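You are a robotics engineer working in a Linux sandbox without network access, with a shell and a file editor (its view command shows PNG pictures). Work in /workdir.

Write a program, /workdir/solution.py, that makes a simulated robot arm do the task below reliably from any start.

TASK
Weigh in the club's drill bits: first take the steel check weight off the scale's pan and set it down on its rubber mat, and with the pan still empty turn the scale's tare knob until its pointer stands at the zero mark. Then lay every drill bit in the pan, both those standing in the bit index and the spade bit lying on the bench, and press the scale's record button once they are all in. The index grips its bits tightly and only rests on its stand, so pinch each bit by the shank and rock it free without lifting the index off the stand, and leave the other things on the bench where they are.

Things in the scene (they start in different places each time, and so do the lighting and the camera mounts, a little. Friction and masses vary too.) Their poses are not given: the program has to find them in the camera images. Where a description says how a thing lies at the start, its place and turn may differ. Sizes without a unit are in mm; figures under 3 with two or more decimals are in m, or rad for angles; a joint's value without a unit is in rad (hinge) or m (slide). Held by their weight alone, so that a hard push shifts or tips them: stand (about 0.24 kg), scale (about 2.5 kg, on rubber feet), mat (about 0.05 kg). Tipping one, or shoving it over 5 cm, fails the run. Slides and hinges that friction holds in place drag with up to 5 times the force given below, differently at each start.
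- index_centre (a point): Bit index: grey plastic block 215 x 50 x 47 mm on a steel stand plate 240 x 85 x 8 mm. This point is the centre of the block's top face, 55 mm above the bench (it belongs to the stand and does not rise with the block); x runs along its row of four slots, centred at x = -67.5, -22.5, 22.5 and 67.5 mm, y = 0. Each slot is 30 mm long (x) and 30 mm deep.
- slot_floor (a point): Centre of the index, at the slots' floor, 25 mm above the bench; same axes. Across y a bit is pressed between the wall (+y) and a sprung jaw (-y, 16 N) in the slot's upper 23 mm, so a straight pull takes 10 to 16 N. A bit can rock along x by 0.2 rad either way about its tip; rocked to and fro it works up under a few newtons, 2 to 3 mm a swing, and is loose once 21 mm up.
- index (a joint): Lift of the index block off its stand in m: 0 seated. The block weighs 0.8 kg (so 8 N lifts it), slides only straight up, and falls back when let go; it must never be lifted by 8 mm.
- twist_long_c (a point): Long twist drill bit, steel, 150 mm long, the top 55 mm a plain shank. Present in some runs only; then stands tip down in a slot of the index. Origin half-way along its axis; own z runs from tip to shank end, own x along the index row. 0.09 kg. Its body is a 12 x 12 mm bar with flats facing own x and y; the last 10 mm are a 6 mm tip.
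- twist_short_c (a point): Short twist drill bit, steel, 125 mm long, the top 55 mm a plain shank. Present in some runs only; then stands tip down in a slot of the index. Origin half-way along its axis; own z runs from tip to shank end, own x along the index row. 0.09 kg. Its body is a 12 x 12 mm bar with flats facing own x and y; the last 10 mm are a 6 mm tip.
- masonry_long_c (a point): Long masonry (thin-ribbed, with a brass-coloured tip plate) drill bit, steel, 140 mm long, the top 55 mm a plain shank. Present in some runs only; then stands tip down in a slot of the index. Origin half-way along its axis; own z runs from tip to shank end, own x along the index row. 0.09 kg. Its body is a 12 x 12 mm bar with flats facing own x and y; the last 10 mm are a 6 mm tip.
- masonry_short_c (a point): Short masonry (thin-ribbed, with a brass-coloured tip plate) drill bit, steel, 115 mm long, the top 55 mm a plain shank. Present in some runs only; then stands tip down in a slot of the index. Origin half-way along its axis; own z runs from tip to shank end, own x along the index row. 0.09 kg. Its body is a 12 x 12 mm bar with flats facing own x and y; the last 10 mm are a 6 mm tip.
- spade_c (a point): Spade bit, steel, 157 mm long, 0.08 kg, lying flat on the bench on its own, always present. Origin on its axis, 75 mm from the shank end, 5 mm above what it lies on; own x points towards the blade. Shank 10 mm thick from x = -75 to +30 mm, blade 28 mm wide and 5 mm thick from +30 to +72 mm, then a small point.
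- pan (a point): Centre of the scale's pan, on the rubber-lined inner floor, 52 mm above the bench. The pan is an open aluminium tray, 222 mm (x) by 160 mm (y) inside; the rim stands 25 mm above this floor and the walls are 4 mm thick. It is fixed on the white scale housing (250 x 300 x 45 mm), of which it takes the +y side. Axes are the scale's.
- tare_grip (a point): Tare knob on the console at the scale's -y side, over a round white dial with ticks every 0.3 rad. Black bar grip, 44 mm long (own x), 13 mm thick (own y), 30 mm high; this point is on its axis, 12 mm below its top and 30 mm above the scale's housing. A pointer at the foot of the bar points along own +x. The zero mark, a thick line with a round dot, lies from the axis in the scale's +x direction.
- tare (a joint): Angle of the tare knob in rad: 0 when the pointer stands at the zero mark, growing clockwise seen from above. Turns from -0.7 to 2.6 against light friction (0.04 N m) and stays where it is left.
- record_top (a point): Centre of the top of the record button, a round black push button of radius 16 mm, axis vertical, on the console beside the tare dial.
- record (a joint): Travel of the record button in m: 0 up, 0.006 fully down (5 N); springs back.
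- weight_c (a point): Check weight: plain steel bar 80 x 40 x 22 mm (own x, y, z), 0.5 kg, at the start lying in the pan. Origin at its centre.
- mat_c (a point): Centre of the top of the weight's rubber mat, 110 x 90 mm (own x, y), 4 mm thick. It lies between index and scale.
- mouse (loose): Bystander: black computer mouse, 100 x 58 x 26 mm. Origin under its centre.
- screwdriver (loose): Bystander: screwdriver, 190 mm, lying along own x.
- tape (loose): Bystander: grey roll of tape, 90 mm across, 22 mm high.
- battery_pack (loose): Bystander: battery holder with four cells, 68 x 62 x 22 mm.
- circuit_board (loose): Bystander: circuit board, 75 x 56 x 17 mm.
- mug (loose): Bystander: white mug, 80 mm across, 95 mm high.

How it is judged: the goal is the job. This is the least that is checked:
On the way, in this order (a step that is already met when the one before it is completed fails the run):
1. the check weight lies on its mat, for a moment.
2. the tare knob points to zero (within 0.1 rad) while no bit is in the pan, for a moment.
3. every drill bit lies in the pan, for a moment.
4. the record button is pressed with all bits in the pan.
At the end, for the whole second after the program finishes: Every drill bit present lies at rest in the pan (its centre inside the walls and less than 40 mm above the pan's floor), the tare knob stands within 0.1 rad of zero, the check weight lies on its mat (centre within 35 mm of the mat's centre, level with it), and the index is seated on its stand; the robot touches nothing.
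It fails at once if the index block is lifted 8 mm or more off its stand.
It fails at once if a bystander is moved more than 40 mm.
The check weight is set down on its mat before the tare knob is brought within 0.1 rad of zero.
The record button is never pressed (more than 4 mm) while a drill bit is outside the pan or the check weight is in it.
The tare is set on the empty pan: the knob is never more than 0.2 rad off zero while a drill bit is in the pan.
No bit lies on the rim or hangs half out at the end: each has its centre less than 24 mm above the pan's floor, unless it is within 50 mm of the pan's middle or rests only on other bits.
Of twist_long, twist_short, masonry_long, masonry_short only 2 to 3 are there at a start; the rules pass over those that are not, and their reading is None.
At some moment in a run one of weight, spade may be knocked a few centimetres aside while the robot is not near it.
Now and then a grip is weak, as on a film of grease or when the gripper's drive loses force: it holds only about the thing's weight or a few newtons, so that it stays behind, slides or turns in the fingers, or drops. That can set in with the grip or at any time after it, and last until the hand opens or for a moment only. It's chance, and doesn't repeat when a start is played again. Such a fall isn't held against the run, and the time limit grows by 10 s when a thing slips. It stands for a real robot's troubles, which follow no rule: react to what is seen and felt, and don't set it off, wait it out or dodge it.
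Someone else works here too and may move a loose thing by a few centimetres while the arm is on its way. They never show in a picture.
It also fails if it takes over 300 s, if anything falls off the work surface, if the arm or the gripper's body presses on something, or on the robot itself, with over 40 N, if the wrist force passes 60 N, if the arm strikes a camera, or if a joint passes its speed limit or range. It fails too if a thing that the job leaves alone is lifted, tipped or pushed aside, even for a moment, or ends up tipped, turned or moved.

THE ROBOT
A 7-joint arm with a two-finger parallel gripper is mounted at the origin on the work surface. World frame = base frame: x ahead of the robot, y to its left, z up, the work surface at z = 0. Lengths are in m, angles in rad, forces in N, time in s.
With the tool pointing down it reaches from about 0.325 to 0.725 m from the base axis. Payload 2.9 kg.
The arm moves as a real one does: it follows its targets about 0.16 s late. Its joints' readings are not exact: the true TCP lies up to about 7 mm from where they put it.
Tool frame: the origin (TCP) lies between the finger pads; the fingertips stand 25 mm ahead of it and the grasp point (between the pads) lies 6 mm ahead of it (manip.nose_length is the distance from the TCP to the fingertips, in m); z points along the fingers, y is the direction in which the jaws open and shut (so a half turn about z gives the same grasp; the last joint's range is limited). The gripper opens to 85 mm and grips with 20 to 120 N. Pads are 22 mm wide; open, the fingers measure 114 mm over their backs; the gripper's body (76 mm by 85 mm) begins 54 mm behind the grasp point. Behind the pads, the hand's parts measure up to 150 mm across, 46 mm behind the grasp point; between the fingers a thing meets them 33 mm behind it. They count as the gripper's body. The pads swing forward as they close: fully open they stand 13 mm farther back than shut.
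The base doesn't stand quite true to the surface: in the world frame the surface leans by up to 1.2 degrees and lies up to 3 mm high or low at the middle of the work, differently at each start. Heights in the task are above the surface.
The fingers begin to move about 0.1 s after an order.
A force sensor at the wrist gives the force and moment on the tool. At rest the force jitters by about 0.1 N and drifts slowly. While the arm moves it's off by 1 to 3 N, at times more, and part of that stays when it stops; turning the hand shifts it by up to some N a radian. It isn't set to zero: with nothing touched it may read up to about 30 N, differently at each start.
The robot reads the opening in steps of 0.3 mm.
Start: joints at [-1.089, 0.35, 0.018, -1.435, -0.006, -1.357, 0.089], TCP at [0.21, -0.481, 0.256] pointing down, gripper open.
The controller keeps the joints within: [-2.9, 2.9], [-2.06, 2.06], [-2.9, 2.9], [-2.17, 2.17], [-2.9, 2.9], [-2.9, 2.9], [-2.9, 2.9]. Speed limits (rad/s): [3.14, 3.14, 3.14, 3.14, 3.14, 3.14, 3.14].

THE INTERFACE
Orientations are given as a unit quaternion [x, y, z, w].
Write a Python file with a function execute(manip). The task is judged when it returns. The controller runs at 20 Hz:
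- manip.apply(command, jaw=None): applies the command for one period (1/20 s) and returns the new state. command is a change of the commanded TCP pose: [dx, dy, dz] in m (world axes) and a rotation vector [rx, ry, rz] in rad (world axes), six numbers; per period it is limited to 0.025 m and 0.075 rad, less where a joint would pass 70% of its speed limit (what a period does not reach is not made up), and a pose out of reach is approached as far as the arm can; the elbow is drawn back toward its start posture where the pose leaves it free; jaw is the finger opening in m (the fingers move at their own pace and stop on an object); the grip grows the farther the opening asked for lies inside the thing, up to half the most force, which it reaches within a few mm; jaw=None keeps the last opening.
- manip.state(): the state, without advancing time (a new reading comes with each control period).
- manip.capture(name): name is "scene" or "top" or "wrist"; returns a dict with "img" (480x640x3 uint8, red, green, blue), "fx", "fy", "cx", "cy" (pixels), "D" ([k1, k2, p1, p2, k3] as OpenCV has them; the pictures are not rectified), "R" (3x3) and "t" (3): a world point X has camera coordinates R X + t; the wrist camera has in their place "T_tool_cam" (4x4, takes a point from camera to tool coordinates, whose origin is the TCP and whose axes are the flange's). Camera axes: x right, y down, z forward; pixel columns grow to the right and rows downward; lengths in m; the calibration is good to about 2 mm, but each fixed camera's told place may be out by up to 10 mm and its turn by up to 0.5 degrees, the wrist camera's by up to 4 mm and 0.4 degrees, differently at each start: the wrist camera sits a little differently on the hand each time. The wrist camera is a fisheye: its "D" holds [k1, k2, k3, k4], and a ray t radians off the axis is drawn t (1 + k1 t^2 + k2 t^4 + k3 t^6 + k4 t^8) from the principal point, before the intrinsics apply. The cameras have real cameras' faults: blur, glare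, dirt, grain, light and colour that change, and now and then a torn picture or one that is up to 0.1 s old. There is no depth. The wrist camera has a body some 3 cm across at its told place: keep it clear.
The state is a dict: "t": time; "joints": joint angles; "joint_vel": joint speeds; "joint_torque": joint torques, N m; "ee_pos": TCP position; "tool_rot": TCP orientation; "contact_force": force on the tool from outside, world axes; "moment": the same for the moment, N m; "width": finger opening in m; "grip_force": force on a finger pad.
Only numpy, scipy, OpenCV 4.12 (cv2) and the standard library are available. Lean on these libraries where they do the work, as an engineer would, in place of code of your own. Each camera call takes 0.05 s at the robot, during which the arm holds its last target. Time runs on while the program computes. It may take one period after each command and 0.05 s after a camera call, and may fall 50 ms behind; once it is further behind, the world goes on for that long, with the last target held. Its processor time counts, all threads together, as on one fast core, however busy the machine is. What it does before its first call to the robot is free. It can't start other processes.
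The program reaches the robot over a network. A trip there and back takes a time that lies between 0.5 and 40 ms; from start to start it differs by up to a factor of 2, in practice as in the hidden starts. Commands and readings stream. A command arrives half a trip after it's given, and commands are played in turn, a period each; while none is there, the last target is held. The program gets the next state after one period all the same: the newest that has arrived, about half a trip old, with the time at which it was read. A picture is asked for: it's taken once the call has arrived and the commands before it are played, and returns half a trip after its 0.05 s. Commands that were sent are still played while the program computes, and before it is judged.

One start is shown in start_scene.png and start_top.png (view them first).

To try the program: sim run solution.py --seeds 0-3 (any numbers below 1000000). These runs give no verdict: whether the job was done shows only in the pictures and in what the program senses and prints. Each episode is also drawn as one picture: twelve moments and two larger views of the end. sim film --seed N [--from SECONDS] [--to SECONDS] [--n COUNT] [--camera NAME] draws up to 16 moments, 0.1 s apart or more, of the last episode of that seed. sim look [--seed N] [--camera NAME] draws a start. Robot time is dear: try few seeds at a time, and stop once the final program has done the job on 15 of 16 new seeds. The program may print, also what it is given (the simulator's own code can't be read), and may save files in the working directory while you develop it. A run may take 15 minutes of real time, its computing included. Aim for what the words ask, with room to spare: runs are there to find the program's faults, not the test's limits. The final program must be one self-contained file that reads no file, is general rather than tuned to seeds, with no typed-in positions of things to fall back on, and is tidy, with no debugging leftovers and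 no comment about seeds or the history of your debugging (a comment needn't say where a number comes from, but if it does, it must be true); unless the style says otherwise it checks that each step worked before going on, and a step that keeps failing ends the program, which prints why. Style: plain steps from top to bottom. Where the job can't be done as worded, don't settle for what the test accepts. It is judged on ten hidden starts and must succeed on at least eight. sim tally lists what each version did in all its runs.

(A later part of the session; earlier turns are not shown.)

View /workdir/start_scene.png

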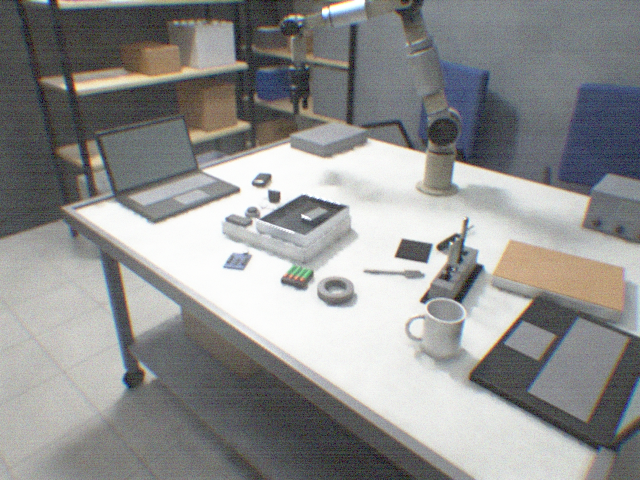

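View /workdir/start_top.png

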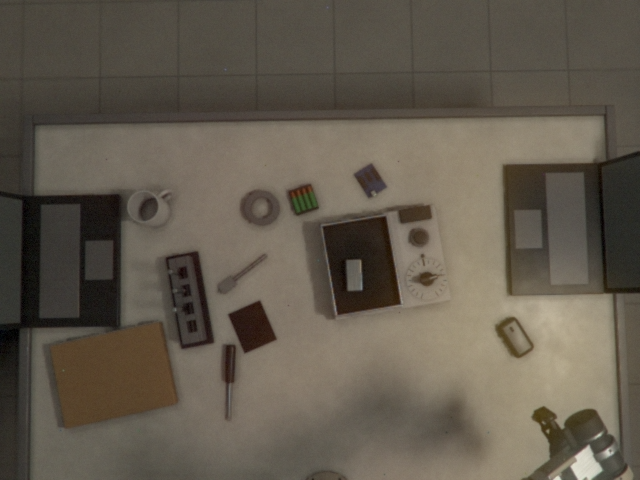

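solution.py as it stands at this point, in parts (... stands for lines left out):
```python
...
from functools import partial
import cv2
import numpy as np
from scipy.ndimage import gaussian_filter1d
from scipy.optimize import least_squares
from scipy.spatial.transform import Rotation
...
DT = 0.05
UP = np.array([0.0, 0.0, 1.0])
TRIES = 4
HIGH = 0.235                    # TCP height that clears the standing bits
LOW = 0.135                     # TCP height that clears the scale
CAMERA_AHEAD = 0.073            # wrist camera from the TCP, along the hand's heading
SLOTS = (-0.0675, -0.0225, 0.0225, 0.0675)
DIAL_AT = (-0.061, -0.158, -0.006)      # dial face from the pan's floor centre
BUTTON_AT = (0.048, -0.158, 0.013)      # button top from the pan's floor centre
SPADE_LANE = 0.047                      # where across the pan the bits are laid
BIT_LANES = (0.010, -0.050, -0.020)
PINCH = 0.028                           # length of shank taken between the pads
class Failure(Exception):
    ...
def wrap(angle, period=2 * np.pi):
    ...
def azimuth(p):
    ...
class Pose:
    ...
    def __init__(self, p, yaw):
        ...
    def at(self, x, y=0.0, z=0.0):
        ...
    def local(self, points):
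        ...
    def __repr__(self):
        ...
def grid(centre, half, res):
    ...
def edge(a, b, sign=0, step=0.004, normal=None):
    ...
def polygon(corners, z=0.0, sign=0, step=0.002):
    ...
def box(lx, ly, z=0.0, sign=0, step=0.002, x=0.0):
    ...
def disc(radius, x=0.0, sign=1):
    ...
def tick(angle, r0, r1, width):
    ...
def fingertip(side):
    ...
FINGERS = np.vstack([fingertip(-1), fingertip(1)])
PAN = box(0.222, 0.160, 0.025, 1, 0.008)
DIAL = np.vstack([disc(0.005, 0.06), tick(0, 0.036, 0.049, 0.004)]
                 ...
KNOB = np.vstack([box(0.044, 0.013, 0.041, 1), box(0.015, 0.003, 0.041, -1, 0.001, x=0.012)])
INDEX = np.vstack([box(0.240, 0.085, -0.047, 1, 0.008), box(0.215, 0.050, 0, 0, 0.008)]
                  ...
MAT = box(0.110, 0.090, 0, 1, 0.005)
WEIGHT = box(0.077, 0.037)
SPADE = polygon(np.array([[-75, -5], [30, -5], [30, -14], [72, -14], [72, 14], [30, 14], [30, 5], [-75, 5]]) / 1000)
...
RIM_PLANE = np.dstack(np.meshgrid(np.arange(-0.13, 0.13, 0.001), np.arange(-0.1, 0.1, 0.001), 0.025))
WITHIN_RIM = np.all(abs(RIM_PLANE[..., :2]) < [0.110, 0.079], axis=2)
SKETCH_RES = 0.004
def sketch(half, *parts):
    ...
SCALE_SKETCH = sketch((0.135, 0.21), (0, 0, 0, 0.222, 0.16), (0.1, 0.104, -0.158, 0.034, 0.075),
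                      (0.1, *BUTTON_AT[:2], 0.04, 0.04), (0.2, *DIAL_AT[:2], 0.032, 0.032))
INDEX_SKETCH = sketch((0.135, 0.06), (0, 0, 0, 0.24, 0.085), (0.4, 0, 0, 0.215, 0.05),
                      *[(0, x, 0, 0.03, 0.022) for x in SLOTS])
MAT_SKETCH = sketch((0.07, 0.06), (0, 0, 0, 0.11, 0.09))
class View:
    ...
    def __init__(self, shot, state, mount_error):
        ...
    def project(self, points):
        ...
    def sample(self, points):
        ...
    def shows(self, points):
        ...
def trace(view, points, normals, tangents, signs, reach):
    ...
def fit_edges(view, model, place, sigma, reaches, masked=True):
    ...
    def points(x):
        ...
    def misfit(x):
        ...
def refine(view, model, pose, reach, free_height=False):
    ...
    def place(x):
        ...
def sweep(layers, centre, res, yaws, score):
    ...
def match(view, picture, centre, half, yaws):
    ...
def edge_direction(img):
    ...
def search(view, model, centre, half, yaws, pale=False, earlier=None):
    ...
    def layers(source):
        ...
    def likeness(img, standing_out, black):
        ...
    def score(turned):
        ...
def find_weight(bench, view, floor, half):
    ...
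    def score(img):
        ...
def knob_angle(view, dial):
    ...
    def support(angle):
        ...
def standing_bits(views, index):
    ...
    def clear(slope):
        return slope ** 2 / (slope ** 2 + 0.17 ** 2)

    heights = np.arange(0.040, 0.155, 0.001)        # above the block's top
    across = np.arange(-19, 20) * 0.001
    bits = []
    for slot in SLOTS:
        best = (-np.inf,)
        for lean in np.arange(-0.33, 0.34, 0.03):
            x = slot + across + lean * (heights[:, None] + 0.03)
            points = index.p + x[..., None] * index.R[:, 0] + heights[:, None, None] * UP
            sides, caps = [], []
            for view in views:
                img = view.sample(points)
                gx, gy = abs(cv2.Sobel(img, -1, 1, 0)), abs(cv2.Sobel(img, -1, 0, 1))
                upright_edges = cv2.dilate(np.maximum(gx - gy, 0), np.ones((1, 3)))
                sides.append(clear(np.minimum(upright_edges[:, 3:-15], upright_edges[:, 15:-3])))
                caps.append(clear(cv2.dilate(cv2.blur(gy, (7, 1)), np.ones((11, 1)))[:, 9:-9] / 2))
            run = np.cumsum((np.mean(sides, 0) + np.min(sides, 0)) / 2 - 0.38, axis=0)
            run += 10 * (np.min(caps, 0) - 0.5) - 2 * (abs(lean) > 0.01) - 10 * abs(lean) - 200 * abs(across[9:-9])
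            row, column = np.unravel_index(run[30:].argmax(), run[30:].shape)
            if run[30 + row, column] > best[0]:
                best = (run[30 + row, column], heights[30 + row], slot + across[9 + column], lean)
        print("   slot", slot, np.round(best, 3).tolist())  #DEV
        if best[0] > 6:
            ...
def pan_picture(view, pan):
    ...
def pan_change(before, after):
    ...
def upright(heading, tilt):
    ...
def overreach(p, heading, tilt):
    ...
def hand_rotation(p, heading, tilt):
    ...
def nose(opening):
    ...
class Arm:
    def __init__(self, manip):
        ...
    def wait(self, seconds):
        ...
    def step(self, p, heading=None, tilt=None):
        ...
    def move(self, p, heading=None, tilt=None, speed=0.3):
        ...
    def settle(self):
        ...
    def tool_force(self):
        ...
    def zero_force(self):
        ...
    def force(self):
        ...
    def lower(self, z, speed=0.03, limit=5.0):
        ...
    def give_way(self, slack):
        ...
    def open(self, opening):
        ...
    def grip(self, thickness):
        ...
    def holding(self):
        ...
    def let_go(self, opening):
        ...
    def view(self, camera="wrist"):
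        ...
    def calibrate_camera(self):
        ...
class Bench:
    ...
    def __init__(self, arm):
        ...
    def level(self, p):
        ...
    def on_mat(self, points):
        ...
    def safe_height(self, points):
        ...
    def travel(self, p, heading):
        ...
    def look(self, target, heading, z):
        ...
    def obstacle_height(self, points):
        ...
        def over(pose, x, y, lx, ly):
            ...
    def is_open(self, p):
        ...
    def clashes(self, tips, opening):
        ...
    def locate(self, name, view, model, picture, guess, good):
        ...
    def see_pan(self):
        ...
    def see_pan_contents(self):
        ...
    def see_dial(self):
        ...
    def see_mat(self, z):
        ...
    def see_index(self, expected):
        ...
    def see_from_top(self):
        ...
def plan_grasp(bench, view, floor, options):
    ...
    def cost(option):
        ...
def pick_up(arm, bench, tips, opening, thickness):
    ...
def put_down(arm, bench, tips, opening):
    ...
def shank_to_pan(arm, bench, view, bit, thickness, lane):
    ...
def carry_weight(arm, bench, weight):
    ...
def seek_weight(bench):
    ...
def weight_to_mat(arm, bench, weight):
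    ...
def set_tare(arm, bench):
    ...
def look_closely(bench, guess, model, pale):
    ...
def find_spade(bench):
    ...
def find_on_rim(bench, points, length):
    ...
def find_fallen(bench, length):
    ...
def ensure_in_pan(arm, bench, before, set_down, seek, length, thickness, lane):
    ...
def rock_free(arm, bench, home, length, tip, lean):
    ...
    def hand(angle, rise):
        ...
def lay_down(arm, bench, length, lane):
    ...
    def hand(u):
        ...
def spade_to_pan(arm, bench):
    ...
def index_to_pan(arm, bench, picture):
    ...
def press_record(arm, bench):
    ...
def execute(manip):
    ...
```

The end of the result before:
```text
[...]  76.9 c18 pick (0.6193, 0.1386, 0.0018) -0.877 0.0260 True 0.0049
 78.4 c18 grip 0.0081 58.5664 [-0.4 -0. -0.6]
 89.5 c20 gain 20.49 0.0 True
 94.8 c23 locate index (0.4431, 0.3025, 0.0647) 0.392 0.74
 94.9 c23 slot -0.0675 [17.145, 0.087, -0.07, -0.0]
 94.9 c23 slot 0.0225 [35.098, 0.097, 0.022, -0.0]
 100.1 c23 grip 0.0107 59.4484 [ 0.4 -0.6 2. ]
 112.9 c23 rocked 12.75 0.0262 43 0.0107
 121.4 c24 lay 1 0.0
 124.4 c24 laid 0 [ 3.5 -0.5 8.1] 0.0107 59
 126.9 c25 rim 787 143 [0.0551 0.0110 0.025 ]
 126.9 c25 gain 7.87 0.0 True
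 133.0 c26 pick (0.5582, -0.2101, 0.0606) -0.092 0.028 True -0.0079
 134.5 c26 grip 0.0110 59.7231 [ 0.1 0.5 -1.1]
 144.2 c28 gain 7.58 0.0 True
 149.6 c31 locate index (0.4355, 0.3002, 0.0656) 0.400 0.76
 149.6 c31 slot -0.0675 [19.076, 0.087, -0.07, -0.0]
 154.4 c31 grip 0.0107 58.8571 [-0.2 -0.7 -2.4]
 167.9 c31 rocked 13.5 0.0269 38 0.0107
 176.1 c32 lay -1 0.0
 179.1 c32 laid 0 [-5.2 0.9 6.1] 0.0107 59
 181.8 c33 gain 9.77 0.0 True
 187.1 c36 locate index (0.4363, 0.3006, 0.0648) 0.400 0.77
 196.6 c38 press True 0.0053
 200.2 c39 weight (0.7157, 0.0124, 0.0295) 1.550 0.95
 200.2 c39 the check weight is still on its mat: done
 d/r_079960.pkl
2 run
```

```bash
cd /workdir; sed -i 's/if best\[0\] > 6:/if best[0] > 3.5:/' solution.py; cp solution.py solution_dev.py; sed -i '/#DEV$/d' solution.py; awk 'length>120{print FILENAME":"NR": "length}' solution.py; python3 -m pyflakes solution.py 2>&1 | head; sed -n '1,40p;225,620p' solution.py
```

```bash
cd /workdir; sed -n '620,$p' solution.py
```

```text
solution.py:671: 121
"""Weigh in the drill bits: weight to its mat, tare, bits into the pan, record.

The top camera tells roughly where things are. The wrist camera measures each
thing just before it is handled, and the wrist force guards every contact.
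Lengths are in m, angles in rad, forces in N.
"""
from functools import partial

import cv2
import numpy as np
from scipy.ndimage import gaussian_filter1d
from scipy.optimize import least_squares
from scipy.spatial.transform import Rotation

cv2.setNumThreads(1)

DT = 0.05
UP = np.array([0.0, 0.0, 1.0])
TRIES = 4
HIGH = 0.235                    # TCP height that clears the standing bits
LOW = 0.135                     # TCP height that clears the scale
CAMERA_AHEAD = 0.073            # wrist camera from the TCP, along the hand's heading
SLOTS = (-0.0675, -0.0225, 0.0225, 0.0675)
DIAL_AT = (-0.061, -0.158, -0.006)      # dial face from the pan's floor centre
BUTTON_AT = (0.048, -0.158, 0.013)      # button top from the pan's floor centre
SPADE_LANE = 0.047                      # where across the pan the bits are laid
BIT_LANES = (0.010, -0.050, -0.020)
PINCH = 0.028                           # length of shank taken between the pads


class Failure(Exception):
    """A step that kept failing."""


# ---------------------------------------------------------------- geometry

def wrap(angle, period=2 * np.pi):
    return (angle + period / 2) % period - period / 2


    def place(x):
        return pose.p + x[:3] * [1, 1, free_height], Pose(pose.p, pose.yaw + x[3]).R

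    x, quality = fit_edges(view, model, place, np.array([0.02, 0.02, 0.01, 0.2]), np.geomspace(reach, 0.002, 4))
    return Pose(place(x)[0], pose.yaw + x[3]), quality


def sweep(layers, centre, res, yaws, score):
    """Best (score, pose) at each turn of a level picture, best first."""
    n, found = len(layers) // 2, []
    for yaw in yaws:
        turn = cv2.getRotationMatrix2D((n, n), np.degrees(yaw), 1)
        scores = score(cv2.warpAffine(layers, turn, layers.shape[:2], borderMode=cv2.BORDER_REPLICATE))
        _, best, _, (u, v) = cv2.minMaxLoc(scores)
        shift = (np.array([u, v]) - np.array(scores.shape[::-1]) // 2) * res
        found.append((best, Pose(Pose(centre, yaw).at(*shift), yaw)))
    return sorted(found, key=lambda f: -f[0])


def match(view, picture, centre, half, yaws):
    """(Correlation, pose) of the best match of a sketch around centre."""
    flat = view.sample(grid(centre, half, SKETCH_RES))
    return sweep(flat, centre, SKETCH_RES, yaws, lambda img: cv2.matchTemplate(img, picture, cv2.TM_CCOEFF_NORMED))[0]


def edge_direction(img):
    """1 on a clear edge that runs down the picture, -1 on one that runs across, 0 where there is none."""
    gx, gy = cv2.Sobel(img, -1, 1, 0) ** 2, cv2.Sobel(img, -1, 0, 1) ** 2
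    return (gx - gy) / (gx + gy + 0.04)


def search(view, model, centre, half, yaws, pale=False, earlier=None):
    """Candidate (score, pose) pairs for a slender steel thing, best first.

    It scores by its outline and by standing out from quiet surroundings. A pale thing loses
    score where the picture is black; what an earlier view already showed is discounted.
    """
    res = 0.002
    size = np.round((abs(model[:, :2]).max(0) + 0.022) / res).astype(np.int32)
    cells = np.round(model[:, :2] / res).astype(np.int32) + size
    rim = np.zeros(2 * size[::-1] + 1, np.float32)
    np.add.at(rim, (cells[:, 1], cells[:, 0]), (abs(model[:, 3]) - abs(model[:, 4])) / len(model))
    away = res * cv2.distanceTransform(cv2.fillPoly(np.ones(rim.shape, np.uint8), [cells], 0), cv2.DIST_L2, 5)
    body, halo = (np.float32(m / m.sum()) for m in (away == 0, (away > 0.006) & (away < 0.02)))

    def layers(source):
        flat = source.sample(grid(centre, half, res))
        ground = cv2.medianBlur((flat * 45).round().astype(np.uint8), 51) / 45
        contrast = cv2.GaussianBlur((flat - ground) ** 2, (0, 0), 0.75)
        black = pale * np.clip((np.percentile(flat, 60) - cv2.blur(flat, (5, 5)) - 0.35) / 0.3, 0, 1)
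        return np.dstack([cv2.GaussianBlur(flat, (0, 0), 0.6), contrast / (contrast + 0.01), black])

    def likeness(img, standing_out, black):
        cues = ((edge_direction(img), rim), (standing_out, (body - halo) / 2), (black, -body))
        return sum(cv2.matchTemplate(cue, kernel, cv2.TM_CCORR) for cue, kernel in cues)

    def score(turned):
        planes = cv2.split(turned)
        known = cv2.dilate(likeness(*planes[3:]), np.ones((15, 15))).clip(0) if earlier else 0
        return likeness(*planes[:3]) - known

    stack = np.dstack([layers(source) for source in (view, earlier) if source]).astype(np.float32)
    distinct = []
    for value, pose in sweep(stack, centre, res, yaws, score):
        if all(np.linalg.norm(pose.p - q.p) > 0.03 or abs(wrap(pose.yaw - q.yaw)) > 0.5 for _, q in distinct):
            distinct.append((value, pose))
    return distinct


def find_weight(bench, view, floor, half):
    """Pose of the weight's top face if it lies within half of the floor point and level with it, else None."""
    def score(img):
        direction = edge_direction(img)
        flanks = -cv2.blur(cv2.erode(direction, np.ones((2, 1))), (33, 1))
        ends = cv2.blur(cv2.dilate(direction, np.ones((1, 2))), (1, 15))
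        sides = np.array([flanks[:-19, 20:-19], flanks[19:, 20:-19], ends[10:-9, :-39], ends[10:-9, 39:]])
        busy = cv2.blur(abs(direction), (29, 11))[10:-9, 20:-19]
        black = cv2.blur(np.float32(img < rubber + 0.25), (33, 15))[10:-9, 20:-19]
        return (sides.mean(0) + sides.min(0)) / 2 - 0.4 * busy - black

    top = floor + 0.022 * UP
    points = grid(top, half + 0.04, 0.002)
    flat = cv2.GaussianBlur(view.sample(points), (0, 0), 0.6)
    rubber = np.percentile(flat, 2)
    flat[(bench.obstacle_height(points) > floor[2] + 0.035) | ~view.shows(points)] = rubber
    value, pose = sweep(flat, top, 0.002, np.arange(0, np.pi, 0.05), score)[0]
    return refine(view, WEIGHT, pose, 0.004)[0] if value > 0.58 else None


def knob_angle(view, dial):
    """The tare angle (clockwise from the zero mark) and how well the knob's model fits."""
    def support(angle):
        knob = Pose(dial.p, dial.yaw - angle)
        points, across = KNOB[:, :3] @ knob.R.T + knob.p, 0.002 * KNOB[:, 3:6] @ knob.R.T
        inner, outer = view.sample(np.array([points - across, points + across]))
        return np.tanh(3 * (outer - inner) * KNOB[:, 9]).mean()

    angle = max(np.arange(-0.8, 2.7, 0.02), key=support)
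    knob, _ = refine(view, KNOB, Pose(dial.p, dial.yaw - angle), 0.003)
    return dial.yaw - knob.yaw, support(angle)


def standing_bits(views, index):
    """(Length, tip, lean) of the bits in the index, tallest first, from views of its two sides.

    In the upright plane through the slots a bit shows at the same place in both views,
    as a pair of edges 12 mm apart that ends in a cap.
    """
    def clear(slope):
        return slope ** 2 / (slope ** 2 + 0.17 ** 2)

    heights = np.arange(0.040, 0.155, 0.001)        # above the block's top
    across = np.arange(-19, 20) * 0.001
    bits = []
    for slot in SLOTS:
        best = (-np.inf,)
        for lean in np.arange(-0.33, 0.34, 0.03):
            x = slot + across + lean * (heights[:, None] + 0.03)
            points = index.p + x[..., None] * index.R[:, 0] + heights[:, None, None] * UP
            sides, caps = [], []
            for view in views:
                img = view.sample(points)
                gx, gy = abs(cv2.Sobel(img, -1, 1, 0)), abs(cv2.Sobel(img, -1, 0, 1))
                upright_edges = cv2.dilate(np.maximum(gx - gy, 0), np.ones((1, 3)))
                sides.append(clear(np.minimum(upright_edges[:, 3:-15], upright_edges[:, 15:-3])))
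                caps.append(clear(cv2.dilate(cv2.blur(gy, (7, 1)), np.ones((11, 1)))[:, 9:-9] / 2))
            run = np.cumsum((np.mean(sides, 0) + np.min(sides, 0)) / 2 - 0.38, axis=0)
            run += 10 * (np.min(caps, 0) - 0.5) - 2 * (abs(lean) > 0.01) - 10 * abs(lean) - 200 * abs(across[9:-9])
            row, column = np.unravel_index(run[30:].argmax(), run[30:].shape)
            if run[30 + row, column] > best[0]:
                best = (run[30 + row, column], heights[30 + row], slot + across[9 + column], lean)
        if best[0] > 3.5:
            _, top, x, lean = best
            bits.append((max(top + 0.029, 0.112) * np.hypot(1, lean), index.at(x, 0, -0.03), np.arctan(lean)))
    return sorted(bits, key=lambda bit: -bit[0])


def pan_picture(view, pan):
    """Narrow things at RIM_PLANE: pale ones on the pan's dark floor, dark ones on the white around it."""
    img = cv2.blur(np.exp(view.sample(RIM_PLANE @ pan.R.T + pan.p)), (3, 3))
    rubber, white = np.percentile(img[WITHIN_RIM], 35), np.percentile(img, 90)
    img, wide = (img - rubber) / (white - rubber), np.ones((37, 37))
    pale = cv2.morphologyEx(np.where(WITHIN_RIM, img, 0), cv2.MORPH_TOPHAT, wide)
    dark = cv2.morphologyEx(np.where(WITHIN_RIM, 1, img), cv2.MORPH_BLACKHAT, wide)
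    return np.minimum(np.where(WITHIN_RIM, pale, dark), 0.35)


def pan_change(before, after):
    """Steel that is new in the pan and gone from it (square cm), and the points of a new thing across its rim."""
    slack, speck = np.ones((7, 7)), np.ones((4, 4))
    new, gone = (cv2.morphologyEx(np.uint8(a - cv2.dilate(b, slack) > 0.17), cv2.MORPH_OPEN, speck) > 0
                 for a, b in ((after, before), (before, after)))
    areas = np.sum(new & WITHIN_RIM) / 100, np.sum(gone & WITHIN_RIM) / 100
    _, labels = cv2.connectedComponents(cv2.dilate(np.uint8(new), np.ones((17, 17))))
    for label in np.unique(labels[new & ~WITHIN_RIM]):
        patch = new & (labels == label)
        if np.sum(patch & WITHIN_RIM) > 80 and np.sum(patch & ~WITHIN_RIM) > 40:
            return *areas, RIM_PLANE[patch]
    return *areas, None


# --------------------------------------------------------------------- arm

def upright(heading, tilt):
    """Fingers down, camera side towards heading; a positive tilt swings the fingertips that way."""
    return Rotation.from_euler("ZXY", [heading, np.pi, tilt])


def overreach(p, heading, tilt):
    """How much too far out (or in) the wrist would be for an elbow that is neither straight nor folded."""
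    wrist = p - upright(heading, tilt).apply([0, 0, 0.288]) - [0, 0, 0.228]
    radius = np.hypot(*wrist[:2])
    return radius - np.clip(radius, *np.sqrt(np.maximum(np.array([0.40, 0.792]) ** 2 - wrist[2] ** 2, 0.06)))


def hand_rotation(p, heading, tilt):
    """The hand's orientation at p, leaning just enough to keep the wrist within reach."""
    lean = np.arcsin(np.clip(overreach(p, heading, tilt) / 0.288, -0.6, 0.6))
    return Rotation.from_rotvec(lean * np.cross(p, UP) / np.hypot(*p[:2])) * upright(heading, tilt)


def nose(opening):
    """Distance from the TCP to the fingertips, which swing back as they open."""
    return 0.025 - 0.013 * (opening / 0.085) ** 2


class Arm:
    def __init__(self, manip):
        self.manip, self.jaw = manip, 0.085
        self.mount_error = np.zeros(3)
        self.held = 0.0                 # opening at the last grip
        self.carry_height = 0.0         # least TCP height for what hangs from the hand
        self.wait(0.5)
        R = Rotation.from_quat(self.state["tool_rot"]).as_matrix()
        self.p, self.heading, self.tilt = self.state["ee_pos"].copy(), azimuth(R[:, 0]), 0.0
        self.home = Pose(self.p, self.heading)
        self.zero_force()

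    def wait(self, seconds):
        for _ in range(round(seconds / DT)):
            self.state = self.manip.apply(np.zeros(6), self.jaw)

    def step(self, p, heading=None, tilt=None):
        """Command this pose for one period."""
        heading, tilt = self.heading if heading is None else heading, self.tilt if tilt is None else tilt
        turn = hand_rotation(p, heading, tilt) * hand_rotation(self.p, self.heading, self.tilt).inv()
        self.state = self.manip.apply(np.r_[p - self.p, turn.as_rotvec()], self.jaw)
        self.p, self.heading, self.tilt = np.array(p), heading, tilt

    def move(self, p, heading=None, tilt=None, speed=0.3):
        """Move smoothly along a straight line."""
        start = np.r_[self.p, self.heading, self.tilt]
        change = np.r_[p, self.heading if heading is None else heading, self.tilt if tilt is None else tilt] - start
        distance, turn = np.linalg.norm(change[:3]), np.linalg.norm(change[3:])
        seconds = max(1.5 * distance / speed, 2 * np.sqrt(distance), 1.25 * turn, np.sqrt(turn))
        for u in np.linspace(0, 1, round(seconds / DT) + 2)[1:]:
            pose = start + change * u * u * (3 - 2 * u)
            self.step(pose[:3], *pose[3:])

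    def settle(self):
        """Come to rest, take out what the arm is left off its target, and zero the force."""
        self.wait(0.3)
        for _ in range(4):
            miss = self.p - self.state["ee_pos"]
            turn = hand_rotation(self.p, self.heading, self.tilt) * Rotation.from_quat(self.state["tool_rot"]).inv()
            if np.linalg.norm(miss) < 0.0012 and turn.magnitude() < 0.01:
                break
            self.manip.apply(0.7 * np.r_[miss, turn.as_rotvec()], self.jaw)
            self.wait(0.35)
        self.zero_force()

    def tool_force(self):
        return Rotation.from_quat(self.state["tool_rot"]).inv().apply(self.state["contact_force"])

    def zero_force(self):
        readings = []
        for _ in range(3):
            self.wait(DT)
            readings.append(self.tool_force())
        self.bias = np.mean(readings, 0)

    def force(self):
        """Force on the hand since the last zeroing, in world axes."""
        return Rotation.from_quat(self.state["tool_rot"]).apply(self.tool_force() - self.bias)

    def lower(self, z, speed=0.03, limit=5.0):
        """Go down to height z; on meeting something, stop there and return True."""
        for _ in range(4 + int((self.p[2] - z) / (speed * DT))):
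            self.step(np.r_[self.p[:2], max(self.p[2] - speed * DT, z)])
            if self.force()[2] > limit:
                self.step(np.r_[self.p[:2], max(self.state["ee_pos"][2], self.p[2])])
                return True
        return False

    def give_way(self, slack):
        """Small step that yields to the part of the force beyond slack."""
        push = self.force()
        return 0.00003 * push * max(1 - slack / (np.linalg.norm(push) + 1e-9), 0)

    def open(self, opening):
        self.jaw, self.carry_height = opening, 0.0
        for _ in range(30):
            self.wait(DT)
            if abs(self.state["width"] - opening) < 0.002:
                break

    def grip(self, thickness):
        """Close on a thing, letting it centre the hand; True if it has about that thickness."""
        while self.jaw > max(thickness - 0.012, 0):
            self.jaw = max(self.jaw - 0.0015, 0)
            self.step(self.p + self.give_way(1.0))
        for _ in range(8):
            self.step(self.p + self.give_way(1.0))
        self.held = self.state["width"]
        return abs(self.held - thickness) < 0.005

    def holding(self):
        return self.state["width"] > self.held - 0.005

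    def let_go(self, opening):
        """Open the fingers and back off upwards; True if they still held something."""
        self.wait(0.15)
        held = self.holding()
        self.open(opening)
        self.move(self.p + 0.04 * UP, tilt=0.0, speed=0.12)
        return held

    def view(self, camera="wrist"):
        return View(self.manip.capture(camera), self.manip.state(), self.mount_error)

    def calibrate_camera(self):
        """Find how the wrist camera sits on the hand from where it sees the open fingertips."""
        for _ in range(TRIES):
            view = self.view()
            p, R = self.state["ee_pos"], Rotation.from_quat(self.state["tool_rot"]).as_matrix()
            error, quality = fit_edges(view, FINGERS, lambda x: (p - R @ x, R), np.full(3, 0.01),
                                       (0.008, 0.004, 0.002), masked=False)
            if quality > 0.6:
                self.mount_error = error
                return
            self.move(self.p + [0.03, 0.03, 0])
            self.wait(0.5)
        raise Failure("the wrist camera does not show the fingertips")


# ------------------------------------------------------------------- bench

class Bench:
    """Where the scale's pan, the index and the mat were last seen."""

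    def __init__(self, arm):
        self.arm = arm
        ahead, askew = np.array([0.525, 0, 0]), np.arange(-0.9, 0.91, 0.05)
        for _ in range(TRIES):
            top = self.at_start = arm.view("top")
            fit_pan, pan = match(top, SCALE_SKETCH, ahead + 0.07 * UP, 0.55, askew)
            fit_index, index = match(top, INDEX_SKETCH, pan.at(0, 0.4, -0.04), 0.36, askew)
            between = np.r_[(pan.at(0, 0.08) + index.p)[:2] / 2, 0.004]
            fit_mat, self.mat = match(top, MAT_SKETCH, between, 0.3, np.arange(-1.6, 1.6, 0.08))
            self.pan, self.index = Pose([*pan.p[:2], 0.052], pan.yaw), Pose([*index.p[:2], 0.055], index.yaw)
            if min(fit_pan, fit_index, fit_mat) > 0.5:
                return
        raise Failure("the top camera does not show the scale, the index and the mat")

    def level(self, p):
        """Height of the bench under p, between its measured heights at the scale and the index."""
        span = (self.index.p - self.pan.p)[:2]
        share = np.clip((p[:2] - self.pan.p[:2]) @ span / (span @ span), 0, 1)
        return (1 - share) * (self.pan.p[2] - 0.052) + share * (self.index.p[2] - 0.055)

    def on_mat(self, points):
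        return np.all(abs(self.mat.local(points)[..., :2]) < [0.058, 0.048], axis=-1)

    def safe_height(self, points):
        """TCP height at which the hand may pass over these points."""
        x, y, _ = self.index.local(points).T
        return HIGH if np.any(np.hypot(np.maximum(abs(x) - 0.08, 0), y) < 0.11) else LOW

    def travel(self, p, heading):
        """Go up to a safe height, across, and down to p."""
        arm = self.arm
        p = np.array(p)
        height = max(self.safe_height(np.linspace(arm.p, p, 20)), arm.carry_height)
        if arm.p[2] < height - 0.005:
            arm.move([*arm.p[:2], height])
        arm.move([*p[:2], max(p[2], height)], heading, 0.0)
        if p[2] < height:
            arm.move(p)

    def look(self, target, heading, z):
        """Wrist picture from straight above target."""
        p = Pose(target, heading).at(-CAMERA_AHEAD)
        self.travel([*p[:2], max(z, self.safe_height(p[None]), self.arm.carry_height)], heading)
        self.arm.wait(0.45)
        return self.arm.view()

    def obstacle_height(self, points):
        """Height of the scale or the index under each point."""
        def over(pose, x, y, lx, ly):
            return np.all(abs(pose.local(points)[..., :2] - [x, y]) < [lx / 2, ly / 2], axis=-1)

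        pan, index = self.pan, self.index
        return np.select(
            [over(pan, 0, 0, 0.219, 0.157), over(pan, 0, 0, 0.236, 0.174), over(pan, *DIAL_AT[:2], 0.05, 0.05),
             over(pan, *BUTTON_AT[:2], 0.06, 0.06), over(pan, 0, -0.058, 0.256, 0.306),
             over(index, 0, 0, 0.19, 0.03), over(index, 0, 0, 0.225, 0.06), over(index, 0, 0, 0.246, 0.091)],
            np.r_[pan.p[2] + np.array([0, 0.028, 0.04, 0.03, -0.007]), index.p[2] + np.array([0.125, 0.003, -0.047])],
            -1.0)

    def is_open(self, p):
        """Whether there is a finger's breadth of bench around p, clear of the scale and the index block."""
        return self.obstacle_height(grid(p, 0.018, 0.018)).max() < self.level(p) + 0.02

    def clashes(self, tips, opening):
        """How many points of the hand, its fingertips at this pose, would be in the scale or the index."""
        w = opening / 2
        hand = [(x, side * y, z) for side in (-1, 1) for xs, ys, z in (
            ((-0.011, 0, 0.011), (w, w + 0.004, w + 0.008), 0), ((-0.011, 0.011), (w + 0.011, w + 0.015), 0.012),
            ((-0.018, 0.018), (w + 0.02, w + 0.03), 0.04), ((-0.02, 0, 0.02), (0.055, 0.065, 0.075), 0.06),
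            ((-0.05, -0.035, 0, 0.035, 0.05), (0, 0.025, 0.05), 0.07), ((0.06, 0.08, 0.1), (0, 0.02), 0.12))
            for x in xs for y in ys]
        points = np.array(hand) @ tips.R.T + tips.p
        return np.sum(points[:, 2] < self.obstacle_height(points))

    def locate(self, name, view, model, picture, guess, good):
        """Measure a thing where it was last seen or, as it may have been moved, around there."""
        for attempt in range(TRIES):
            half = SKETCH_RES * max(picture.shape) / 2 + 0.07 + 0.04 * attempt
            turns = np.linspace(-1, 1, 41) * (1.6 if attempt else 0.5)
            starts = (guess, match(view, picture, guess.p, half, guess.yaw + turns)[1])
            pose, quality = max((refine(view, model, start, 0.015, free_height=True) for start in starts),
                                key=lambda fit: fit[1])
            if quality > good:
                return pose
            view = self.arm.view()
        raise Failure(f"the wrist camera does not show the {name}")
```

```text
        raise Failure(f"the wrist camera does not show the {name}")

    def see_pan(self):
        view = self.look(self.pan.at(-0.015), self.pan.yaw, 0.2)
        self.pan = self.locate("pan", view, PAN, SCALE_SKETCH, self.pan, 0.65)
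        return view

    def see_pan_contents(self):
        self.arm.jaw = 0.085
        view = self.see_pan()
        return pan_picture(view, self.pan)

    def see_dial(self):
        """The dial's pose and the knob's angle on it."""
        for _ in range(TRIES):
            view = self.look(self.pan.at(*DIAL_AT), self.pan.yaw, 0.16)
            dial, quality = refine(view, DIAL, Pose(self.pan.at(*DIAL_AT), self.pan.yaw), 0.006)
            angle, support = knob_angle(view, dial)
            if quality > 0.7 and support > 0.25:
                return dial, angle
            self.see_pan()
        raise Failure("the wrist camera does not show the tare knob")

    def see_mat(self, z):
        view = self.look(self.mat.p, wrap(self.mat.yaw, np.pi), z)
        self.mat = self.locate("mat", view, MAT, MAT_SKETCH, self.mat, 0.65)
        return view

    def see_index(self, expected):
        """The bits that stand in the index; it looks a second time if there are fewer than expected."""
        for sides in ((-0.13, 0.11), (-0.16, 0.08)):
            near, far, above = (self.look(self.index.at(0, y), self.index.yaw, HIGH) for y in (*sides, 0))
            self.index = self.locate("index", above, INDEX, INDEX_SKETCH, self.index, 0.55)
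            bits = standing_bits([near, far], self.index)
            if len(bits) >= expected:
                break
        return bits

    def see_from_top(self):
        """Top picture with the arm out of the way."""
        self.travel(self.arm.home.p, self.arm.home.yaw)
        self.arm.wait(0.3)
        return self.arm.view("top")


# ---------------------------------------------------------------- handling

def plan_grasp(bench, view, floor, options):
    """Of the (fingertip pose, opening, thickness, cost) options, the one with most room for the fingers."""
    def cost(option):
        tips, opening, thickness, base = option
        x, y = np.meshgrid(np.arange(-0.014, 0.015, 0.002), np.arange(thickness / 2 + 0.004, opening / 2 + 0.014, 0.002))
        swept = np.vstack([np.dstack([x, side * y, 0 * x + 0.008]) for side in (-1, 1)]) @ tips.R.T + tips.p
        clutter = np.clip((abs(np.exp(view.sample(swept)) - ground) / white - 0.15) / 0.2, 0, 1) * ~bench.on_mat(swept)
        return base + bench.clashes(tips, opening) + 8 * clutter.mean() + 0.05 * abs(tips.yaw - azimuth(tips.p))

    around = grid(floor, 0.075, 0.003)
    ground, white = np.exp([np.median(view.sample(around)[~bench.on_mat(around)]), np.percentile(view.grey, 90)])
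    both_ways = []
    for tips, *rest in options:
        for half_turn in (0, np.pi):
            turn = wrap(tips.yaw + half_turn - azimuth(tips.p))
            if abs(turn) < 2.5:
                both_ways.append((Pose(tips.p, azimuth(tips.p) + turn), *rest))
    return min(both_ways, key=cost)[:3]


def pick_up(arm, bench, tips, opening, thickness):
    """Grasp a lying thing with the fingertips at this pose and lift it; True if it came along.

    For a thin thing the fingers first feel for what it lies on.
    """
    arm.jaw = opening
    z = tips.p[2] + nose(thickness)
    xy = (tips.p - hand_rotation(tips.p + nose(thickness) * UP, tips.yaw, 0).apply([0, 0, 0.7 * nose(opening)]))[:2]
    hover = 0.035
    while bench.clashes(Pose(tips.p + hover * UP, tips.yaw), opening):
        hover += 0.01
    bench.travel([*xy, z + hover], tips.yaw)
    arm.settle()
    touched = arm.lower(z + 0.008) or arm.lower(z - 0.02 if thickness < 0.02 else z, 0.012, 4.0)
    if touched:
        arm.move(arm.p + 0.002 * UP)
    if arm.p[2] < z + 0.012 and arm.grip(thickness):
        arm.move(arm.p + 0.03 * UP, speed=0.08)
        if arm.holding():
            return True
    arm.let_go(opening)
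    return False


def put_down(arm, bench, tips, opening):
    """Take what is held to where the fingertips are at this pose, lower it until it rests, and let go.

    True if it was still in the hand by then.
    """
    z = tips.p[2] + nose(arm.held)
    bench.travel([*tips.p[:2], z + 0.075], tips.yaw)
    arm.wait(0.3)
    arm.zero_force()
    if not arm.lower(z + 0.016, 0.05, 10.0):
        arm.lower(z - 0.02, 0.015, 4.0)
    return arm.let_go(opening)


def shank_to_pan(arm, bench, view, bit, thickness, lane):
    """One go at moving a lying bit to a lane of the pan; True if it was set down there."""
    options = [(Pose(bit.at(x, 0, 0.001 - thickness / 2), bit.yaw), thickness + 0.016, thickness, 10 * abs(x))
               for x in np.arange(-0.05, 0.016, 0.005)]
    tips, opening, _ = plan_grasp(bench, view, bit.p, options)
    if not pick_up(arm, bench, tips, opening, thickness):
        return False
    arm.carry_height = 0.2
    bench.see_pan()
    if not arm.holding():
        arm.open(opening)
        return False
    place = bench.pan.at(-tips.local(bit.p)[0], lane, 0.001)
    return put_down(arm, bench, Pose(place, bench.pan.yaw), thickness + 0.012)


# ------------------------------------------------------------------- steps

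def carry_weight(arm, bench, weight):
    """One go at moving the weight from where it was seen to the middle of the mat; True if it was set down."""
    view = bench.look(weight.p, azimuth(weight.p) + wrap(weight.yaw - azimuth(weight.p), np.pi), 0.16)
    floor = weight.p - 0.022 * UP
    weight = find_weight(bench, view, floor, 0.07)
    if weight is None:
        return False
    by_flanks = [(Pose(weight.at(x, 0, -0.017), weight.yaw), opening, 0.04, 20 * abs(x) + 30 * (0.056 - opening))
                 for x in np.arange(-0.03, 0.031, 0.01) for opening in (0.056, 0.047)]
    by_ends = [(Pose(weight.at(0, y, -0.017), weight.yaw + np.pi / 2), 0.085, 0.08, 1.5 + 20 * abs(y))
               for y in (-0.01, 0, 0.01)]
    tips, opening, thickness = plan_grasp(bench, view, floor, by_flanks + by_ends)
    if not pick_up(arm, bench, tips, opening, thickness):
        return False
    bench.see_mat(LOW)
    if not arm.holding():
        return False
    opening = min(thickness + 0.02, 0.085)
    headings = [arm.heading + turn for turn in (0, -np.pi / 2, np.pi / 2)]
    places = [Pose(Pose(bench.mat.p, heading).at(-tips.local(weight.p)[0], 0, 0.005), heading)
              for heading in headings if abs(heading - azimuth(bench.mat.p)) < 2.5]
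    return put_down(arm, bench, min(places, key=lambda place: bench.clashes(place, opening + 0.01)), opening)


def seek_weight(bench):
    """Look for the weight in the pan, then on the bench around the mat."""
    weight = find_weight(bench, bench.see_pan(), bench.pan.p, 0.1)
    for shift in (-0.08, 0.08):
        if weight is None:
            floor = bench.mat.p + [shift, 0, -0.004]
            weight = find_weight(bench, bench.look(floor, 0.0, HIGH), floor, 0.2)
    return weight


def weight_to_mat(arm, bench, weight):
    """Move the weight, if its place is given, and go on until it is seen in the middle of its mat."""
    for _ in range(TRIES + 2):
        set_down = weight is None or carry_weight(arm, bench, weight)
        arm.jaw = 0.085
        weight = find_weight(bench, bench.see_mat(0.17), bench.mat.p, 0.14) if set_down else None
        if weight is None:
            weight = seek_weight(bench)
        elif np.hypot(*bench.mat.local(weight.p)[:2]) < 0.018:
            return
    raise Failure("the check weight could not be set on its mat")


def set_tare(arm, bench):
    """Turn the knob until its pointer is seen at the zero mark."""
    bench.see_pan()
    for _ in range(TRIES + 1):
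        dial, angle = bench.see_dial()
        if abs(angle) < 0.04:
            return
        arm.jaw = 0.036
        z = dial.p[2] + 0.022 + nose(0.013)
        arm.move([*dial.p[:2], z + 0.04], dial.yaw - angle)
        arm.settle()
        if not arm.lower(z) and arm.grip(0.013):
            for u in np.linspace(0, 1, 10 + round(abs(angle) / 0.03)):
                arm.step(arm.p + arm.give_way(4.0), dial.yaw - angle * (1 - u * u * (3 - 2 * u)))
            for _ in range(8):
                arm.step(arm.p + arm.give_way(4.0))
        arm.let_go(0.036)
    raise Failure("the tare knob could not be set to zero")


def look_closely(bench, guess, model, pale):
    """Pose of a lying bit and the view it was measured in, if there is one at the guess, else None."""
    view = bench.look(guess.p, azimuth(guess.p) + wrap(guess.yaw - azimuth(guess.p) + 0.6, np.pi) - 0.6, 0.16)
    for score, pose in search(view, model, guess.p, 0.16, np.arange(0, 2 * np.pi, 0.05), pale)[:3]:
        pose, quality = refine(view, model, pose, 0.004)
        if score + quality > 1.38 and np.linalg.norm(pose.p - guess.p) < 0.065 and bench.is_open(pose.p):
            return view, pose
    return None


def find_spade(bench):
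    """A close view of the spade bit on the bench and its pose, or None."""
    middle = (bench.pan.at(0, 0.09) + bench.index.at(0, -0.04)) / 2
    middle[2] = bench.level(middle) + 0.005
    for shift in (-0.04, 0.1):
        view = bench.look(middle + [shift, 0, 0], 0.0, HIGH)
        guesses = search(view, SPADE, middle, 0.32, np.arange(0, 2 * np.pi, 0.06), pale=True)
        for guess in [pose for _, pose in guesses if bench.is_open(pose.p)][:2]:
            if found := look_closely(bench, guess, SPADE, pale=True):
                return found
    return None


def find_on_rim(bench, points, length):
    """A close view and the pose of a bit that shows at these points across the pan's rim."""
    middle = points.mean(0)
    axis = np.linalg.svd(points - middle, full_matrices=False)[2][0]
    axis *= np.sign(axis @ points[np.argmax((abs(points[:, :2]) - [0.111, 0.080]).max(1))] - axis @ middle)
    centre = middle + axis * (((points - middle) @ axis).max() - length / 2)
    return bench.arm.view(), Pose(bench.pan.at(*centre[:2], 0.012), bench.pan.yaw + azimuth(axis))


def find_fallen(bench, length):
    """A close view and the pose of a bit that has fallen on the bench, or None."""
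    model = box(length - 0.005, 0.012)
    middle = (bench.pan.p + bench.index.p) / 2
    middle[2] = bench.level(middle) + 0.006
    top = bench.see_from_top()
    guesses = search(top, model, middle, 0.44, np.arange(0, np.pi, 0.05), earlier=bench.at_start)
    for guess in [pose for _, pose in guesses if bench.is_open(pose.p)][:3]:
        if found := look_closely(bench, guess, model, pale=False):
            return found
    return None


def ensure_in_pan(arm, bench, before, set_down, seek, length, thickness, lane):
    """Check that the pan holds one more bit than in the picture before; if not, fetch it.

    Unless the bit was felt to be set down there, steel that has merely shifted does not count.
    seek() finds the bit on the bench. Returns the pan's new picture.
    """
    for _ in range(TRIES + 1):
        after = bench.see_pan_contents()
        new, gone, on_rim = pan_change(before, after)
        if on_rim is None and new - (0 if set_down else gone) > 2.0:
            return after
        found = seek() if on_rim is None else find_on_rim(bench, on_rim, length)
        set_down = found is not None and shank_to_pan(arm, bench, *found, thickness, lane)
    raise Failure("a bit could not be found or laid in the pan")


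def rock_free(arm, bench, home, length, tip, lean):
    """Pinch a standing bit and rock it about its tip under a light pull; True if it is out and held."""
    index = bench.index
    lever = length - PINCH + nose(0.012)            # from the bit's tip to the TCP

    def hand(angle, rise):
        return tip + rise * UP + lever * (np.sin(angle) * index.R[:, 0] + np.cos(angle) * UP)

    arm.jaw = 0.04
    arm.move([*hand(lean, 0)[:2], HIGH], index.yaw)
    arm.move(hand(lean, PINCH + 0.01), tilt=-lean)
    arm.settle()
    if arm.lower(hand(lean, 0)[2]) or not arm.grip(0.012):
        arm.open(0.04)
        return False

    # Far from the base the outward swing is cut short. The unloaded stand creeps along with the
    # rocking bit, so the bit is led a little towards home, where the index first stood.
    tip = tip + arm.p - hand(lean, 0)
    outmost = next((a for a in np.arange(0.16, 0.02, -0.01) if overreach(hand(a, 0.02), index.yaw, -a) < 0.005), 0.02)
    inmost = max(outmost - 0.32, -0.185)
    lead = np.clip(index.local(home)[0], -0.009, 0.009)
    rise, free = 0.0, 0
    for k in range(round(30 / DT)):
        fade = min(k / 8, 1)
        swing = (outmost + inmost + (outmost - inmost) * np.sin(2 * np.pi * k * DT / 1.5)) / 2
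        angle = (1 - fade) * lean + fade * swing
        if k < 100:
            tip = tip + index.R[:, 0] * lead / 100
        pull = -arm.force()[2]
        rise += np.clip(0.00006 * (4.3 - pull), -0.0005, 0.00025)
        tip = tip + index.R[:, 1] * (arm.give_way(2.0) @ index.R[:, 1])
        arm.step(hand(angle, rise), tilt=-angle)
        free = free + 1 if pull < 3.5 else 0
        if not arm.holding() or rise > 0.025 and free > 20 and abs(angle) < 0.025:
            break
    while rise < 0.06 and arm.holding() and -arm.force()[2] < 6:
        rise += 0.0007 if rise < 0.04 else 0.002
        arm.step(hand(0, rise), tilt=0.0)
    if rise < 0.06 or not arm.holding():
        arm.open(0.04)
        return False
    arm.carry_height = bench.pan.p[2] + 0.05 + lever
    arm.move([*(arm.p - 0.06 * index.R[:, 1])[:2], arm.carry_height])
    return True


def lay_down(arm, bench, length, lane):
    """Stand the held bit's tip on the pan's floor and let it swivel in the pinch until it lies.

    True if it stayed in the hand all the way down.
    """
    lever = length - PINCH / 2                      # from the bit's tip to where it swivels
    outward = 1 if np.hypot(*bench.pan.p[:2]) > 0.56 else -1
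    slant, drag = 0.55, 0.022

    def hand(u):
        angle = slant + u * (np.pi / 2 - slant)
        tilt = outward * (slant - 0.45 * np.clip((u - 0.25) / 0.75, 0, 1))
        x = length / 2 + drag * (1 - u) - 0.008 - lever * np.sin(angle)
        pivot = bench.pan.at(outward * x, lane, lever * np.cos(angle) + 0.017 * u)
        return pivot - upright(bench.pan.yaw, tilt).apply([0, 0, nose(0) - PINCH / 2]), tilt

    start, tilt = hand(0)
    arm.move(start + 0.055 * UP, bench.pan.yaw, tilt)
    arm.wait(0.3)
    arm.zero_force()
    arm.lower(start[2], 0.04)
    above = arm.p[2] - start[2]
    for u in np.r_[np.sin(np.linspace(0, np.pi / 2, 60)), np.ones(40)]:
        p, tilt = hand(u)
        above = max(above + np.clip(0.00015 * (arm.force()[2] - 14), -0.001, 0.004), 0)
        arm.step(p + above * UP, tilt=tilt)
        if not arm.holding() or u == 1 and above == 0:
            break
    return arm.let_go(0.022)


def spade_to_pan(arm, bench):
    """Lay the spade bit in the empty pan; returns the pan's picture."""
    empty = bench.see_pan_contents()
    found = find_spade(bench)
    set_down = found is not None and shank_to_pan(arm, bench, *found, 0.010, SPADE_LANE)
    return ensure_in_pan(arm, bench, empty, set_down, partial(find_spade, bench), 0.157, 0.010, SPADE_LANE)


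def index_to_pan(arm, bench, picture):
    """Empty the index into the pan, tallest bit first so that the hand stays clear of the others."""
    bits = bench.see_index(expected=2)
    home, laid, failures, total = bench.index.p, 0, 0, 2
    while bits:
        length, count, lane = bits[0][0], len(bits), BIT_LANES[laid % len(BIT_LANES)]
        total = max(total, laid + count)
        set_down = False
        if rock_free(arm, bench, home, *bits[0]):
            bench.see_pan()
            set_down = lay_down(arm, bench, length, lane) if arm.holding() else arm.let_go(0.085)
        elif len(bits := bench.see_index(expected=count)) >= count:
            failures += 1
            if failures > TRIES:
                raise Failure("a bit could not be freed from the index")
            continue
        picture = ensure_in_pan(arm, bench, picture, set_down, partial(find_fallen, bench, length), length, 0.012, lane)
        laid += 1
        bits = bench.see_index(expected=total - laid)
    if laid < total:
        raise Failure("a bit that should be in the index is not to be seen")


def press_record(arm, bench):
    """Press the button with the shut fingers until it is felt to give way and bottom out."""
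    for _ in range(TRIES):
        bench.see_pan()
        dial, angle = bench.see_dial()
        if abs(angle) > 0.08:
            raise Failure("the tare knob has left the zero mark")
        top = dial.at(*np.subtract(BUTTON_AT, DIAL_AT)) + nose(0) * UP
        arm.jaw = 0.0
        arm.move(top + 0.05 * UP)
        arm.move(top + 0.014 * UP)
        arm.settle()
        arm.lower(top[2] - 0.02, 0.01, 1.5)
        touched_at = arm.p[2]
        bottomed = arm.lower(top[2] - 0.02, 0.01, 12.0)
        stroke = touched_at - arm.p[2]
        arm.wait(0.3)
        arm.move(arm.p + 0.05 * UP, speed=0.12)
        if bottomed and stroke > 0.004:
            return
    raise Failure("the record button could not be pressed")


def execute(manip):
    arm = Arm(manip)
    try:
        arm.calibrate_camera()
        bench = Bench(arm)

        weight_to_mat(arm, bench, seek_weight(bench))
        print("the check weight is on its mat")

        set_tare(arm, bench)
        print("the tare is at zero")

        picture = spade_to_pan(arm, bench)
        print("the spade bit is in the pan")

        index_to_pan(arm, bench, picture)
        print("the index is empty and its bits are in the pan")

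        press_record(arm, bench)
        print("the record button has been pressed")

        weight_to_mat(arm, bench, None)
        print("the check weight is still on its mat: done")
    except Failure as failure:
        print("stopped:", failure)
    arm.wait(0.3)
```

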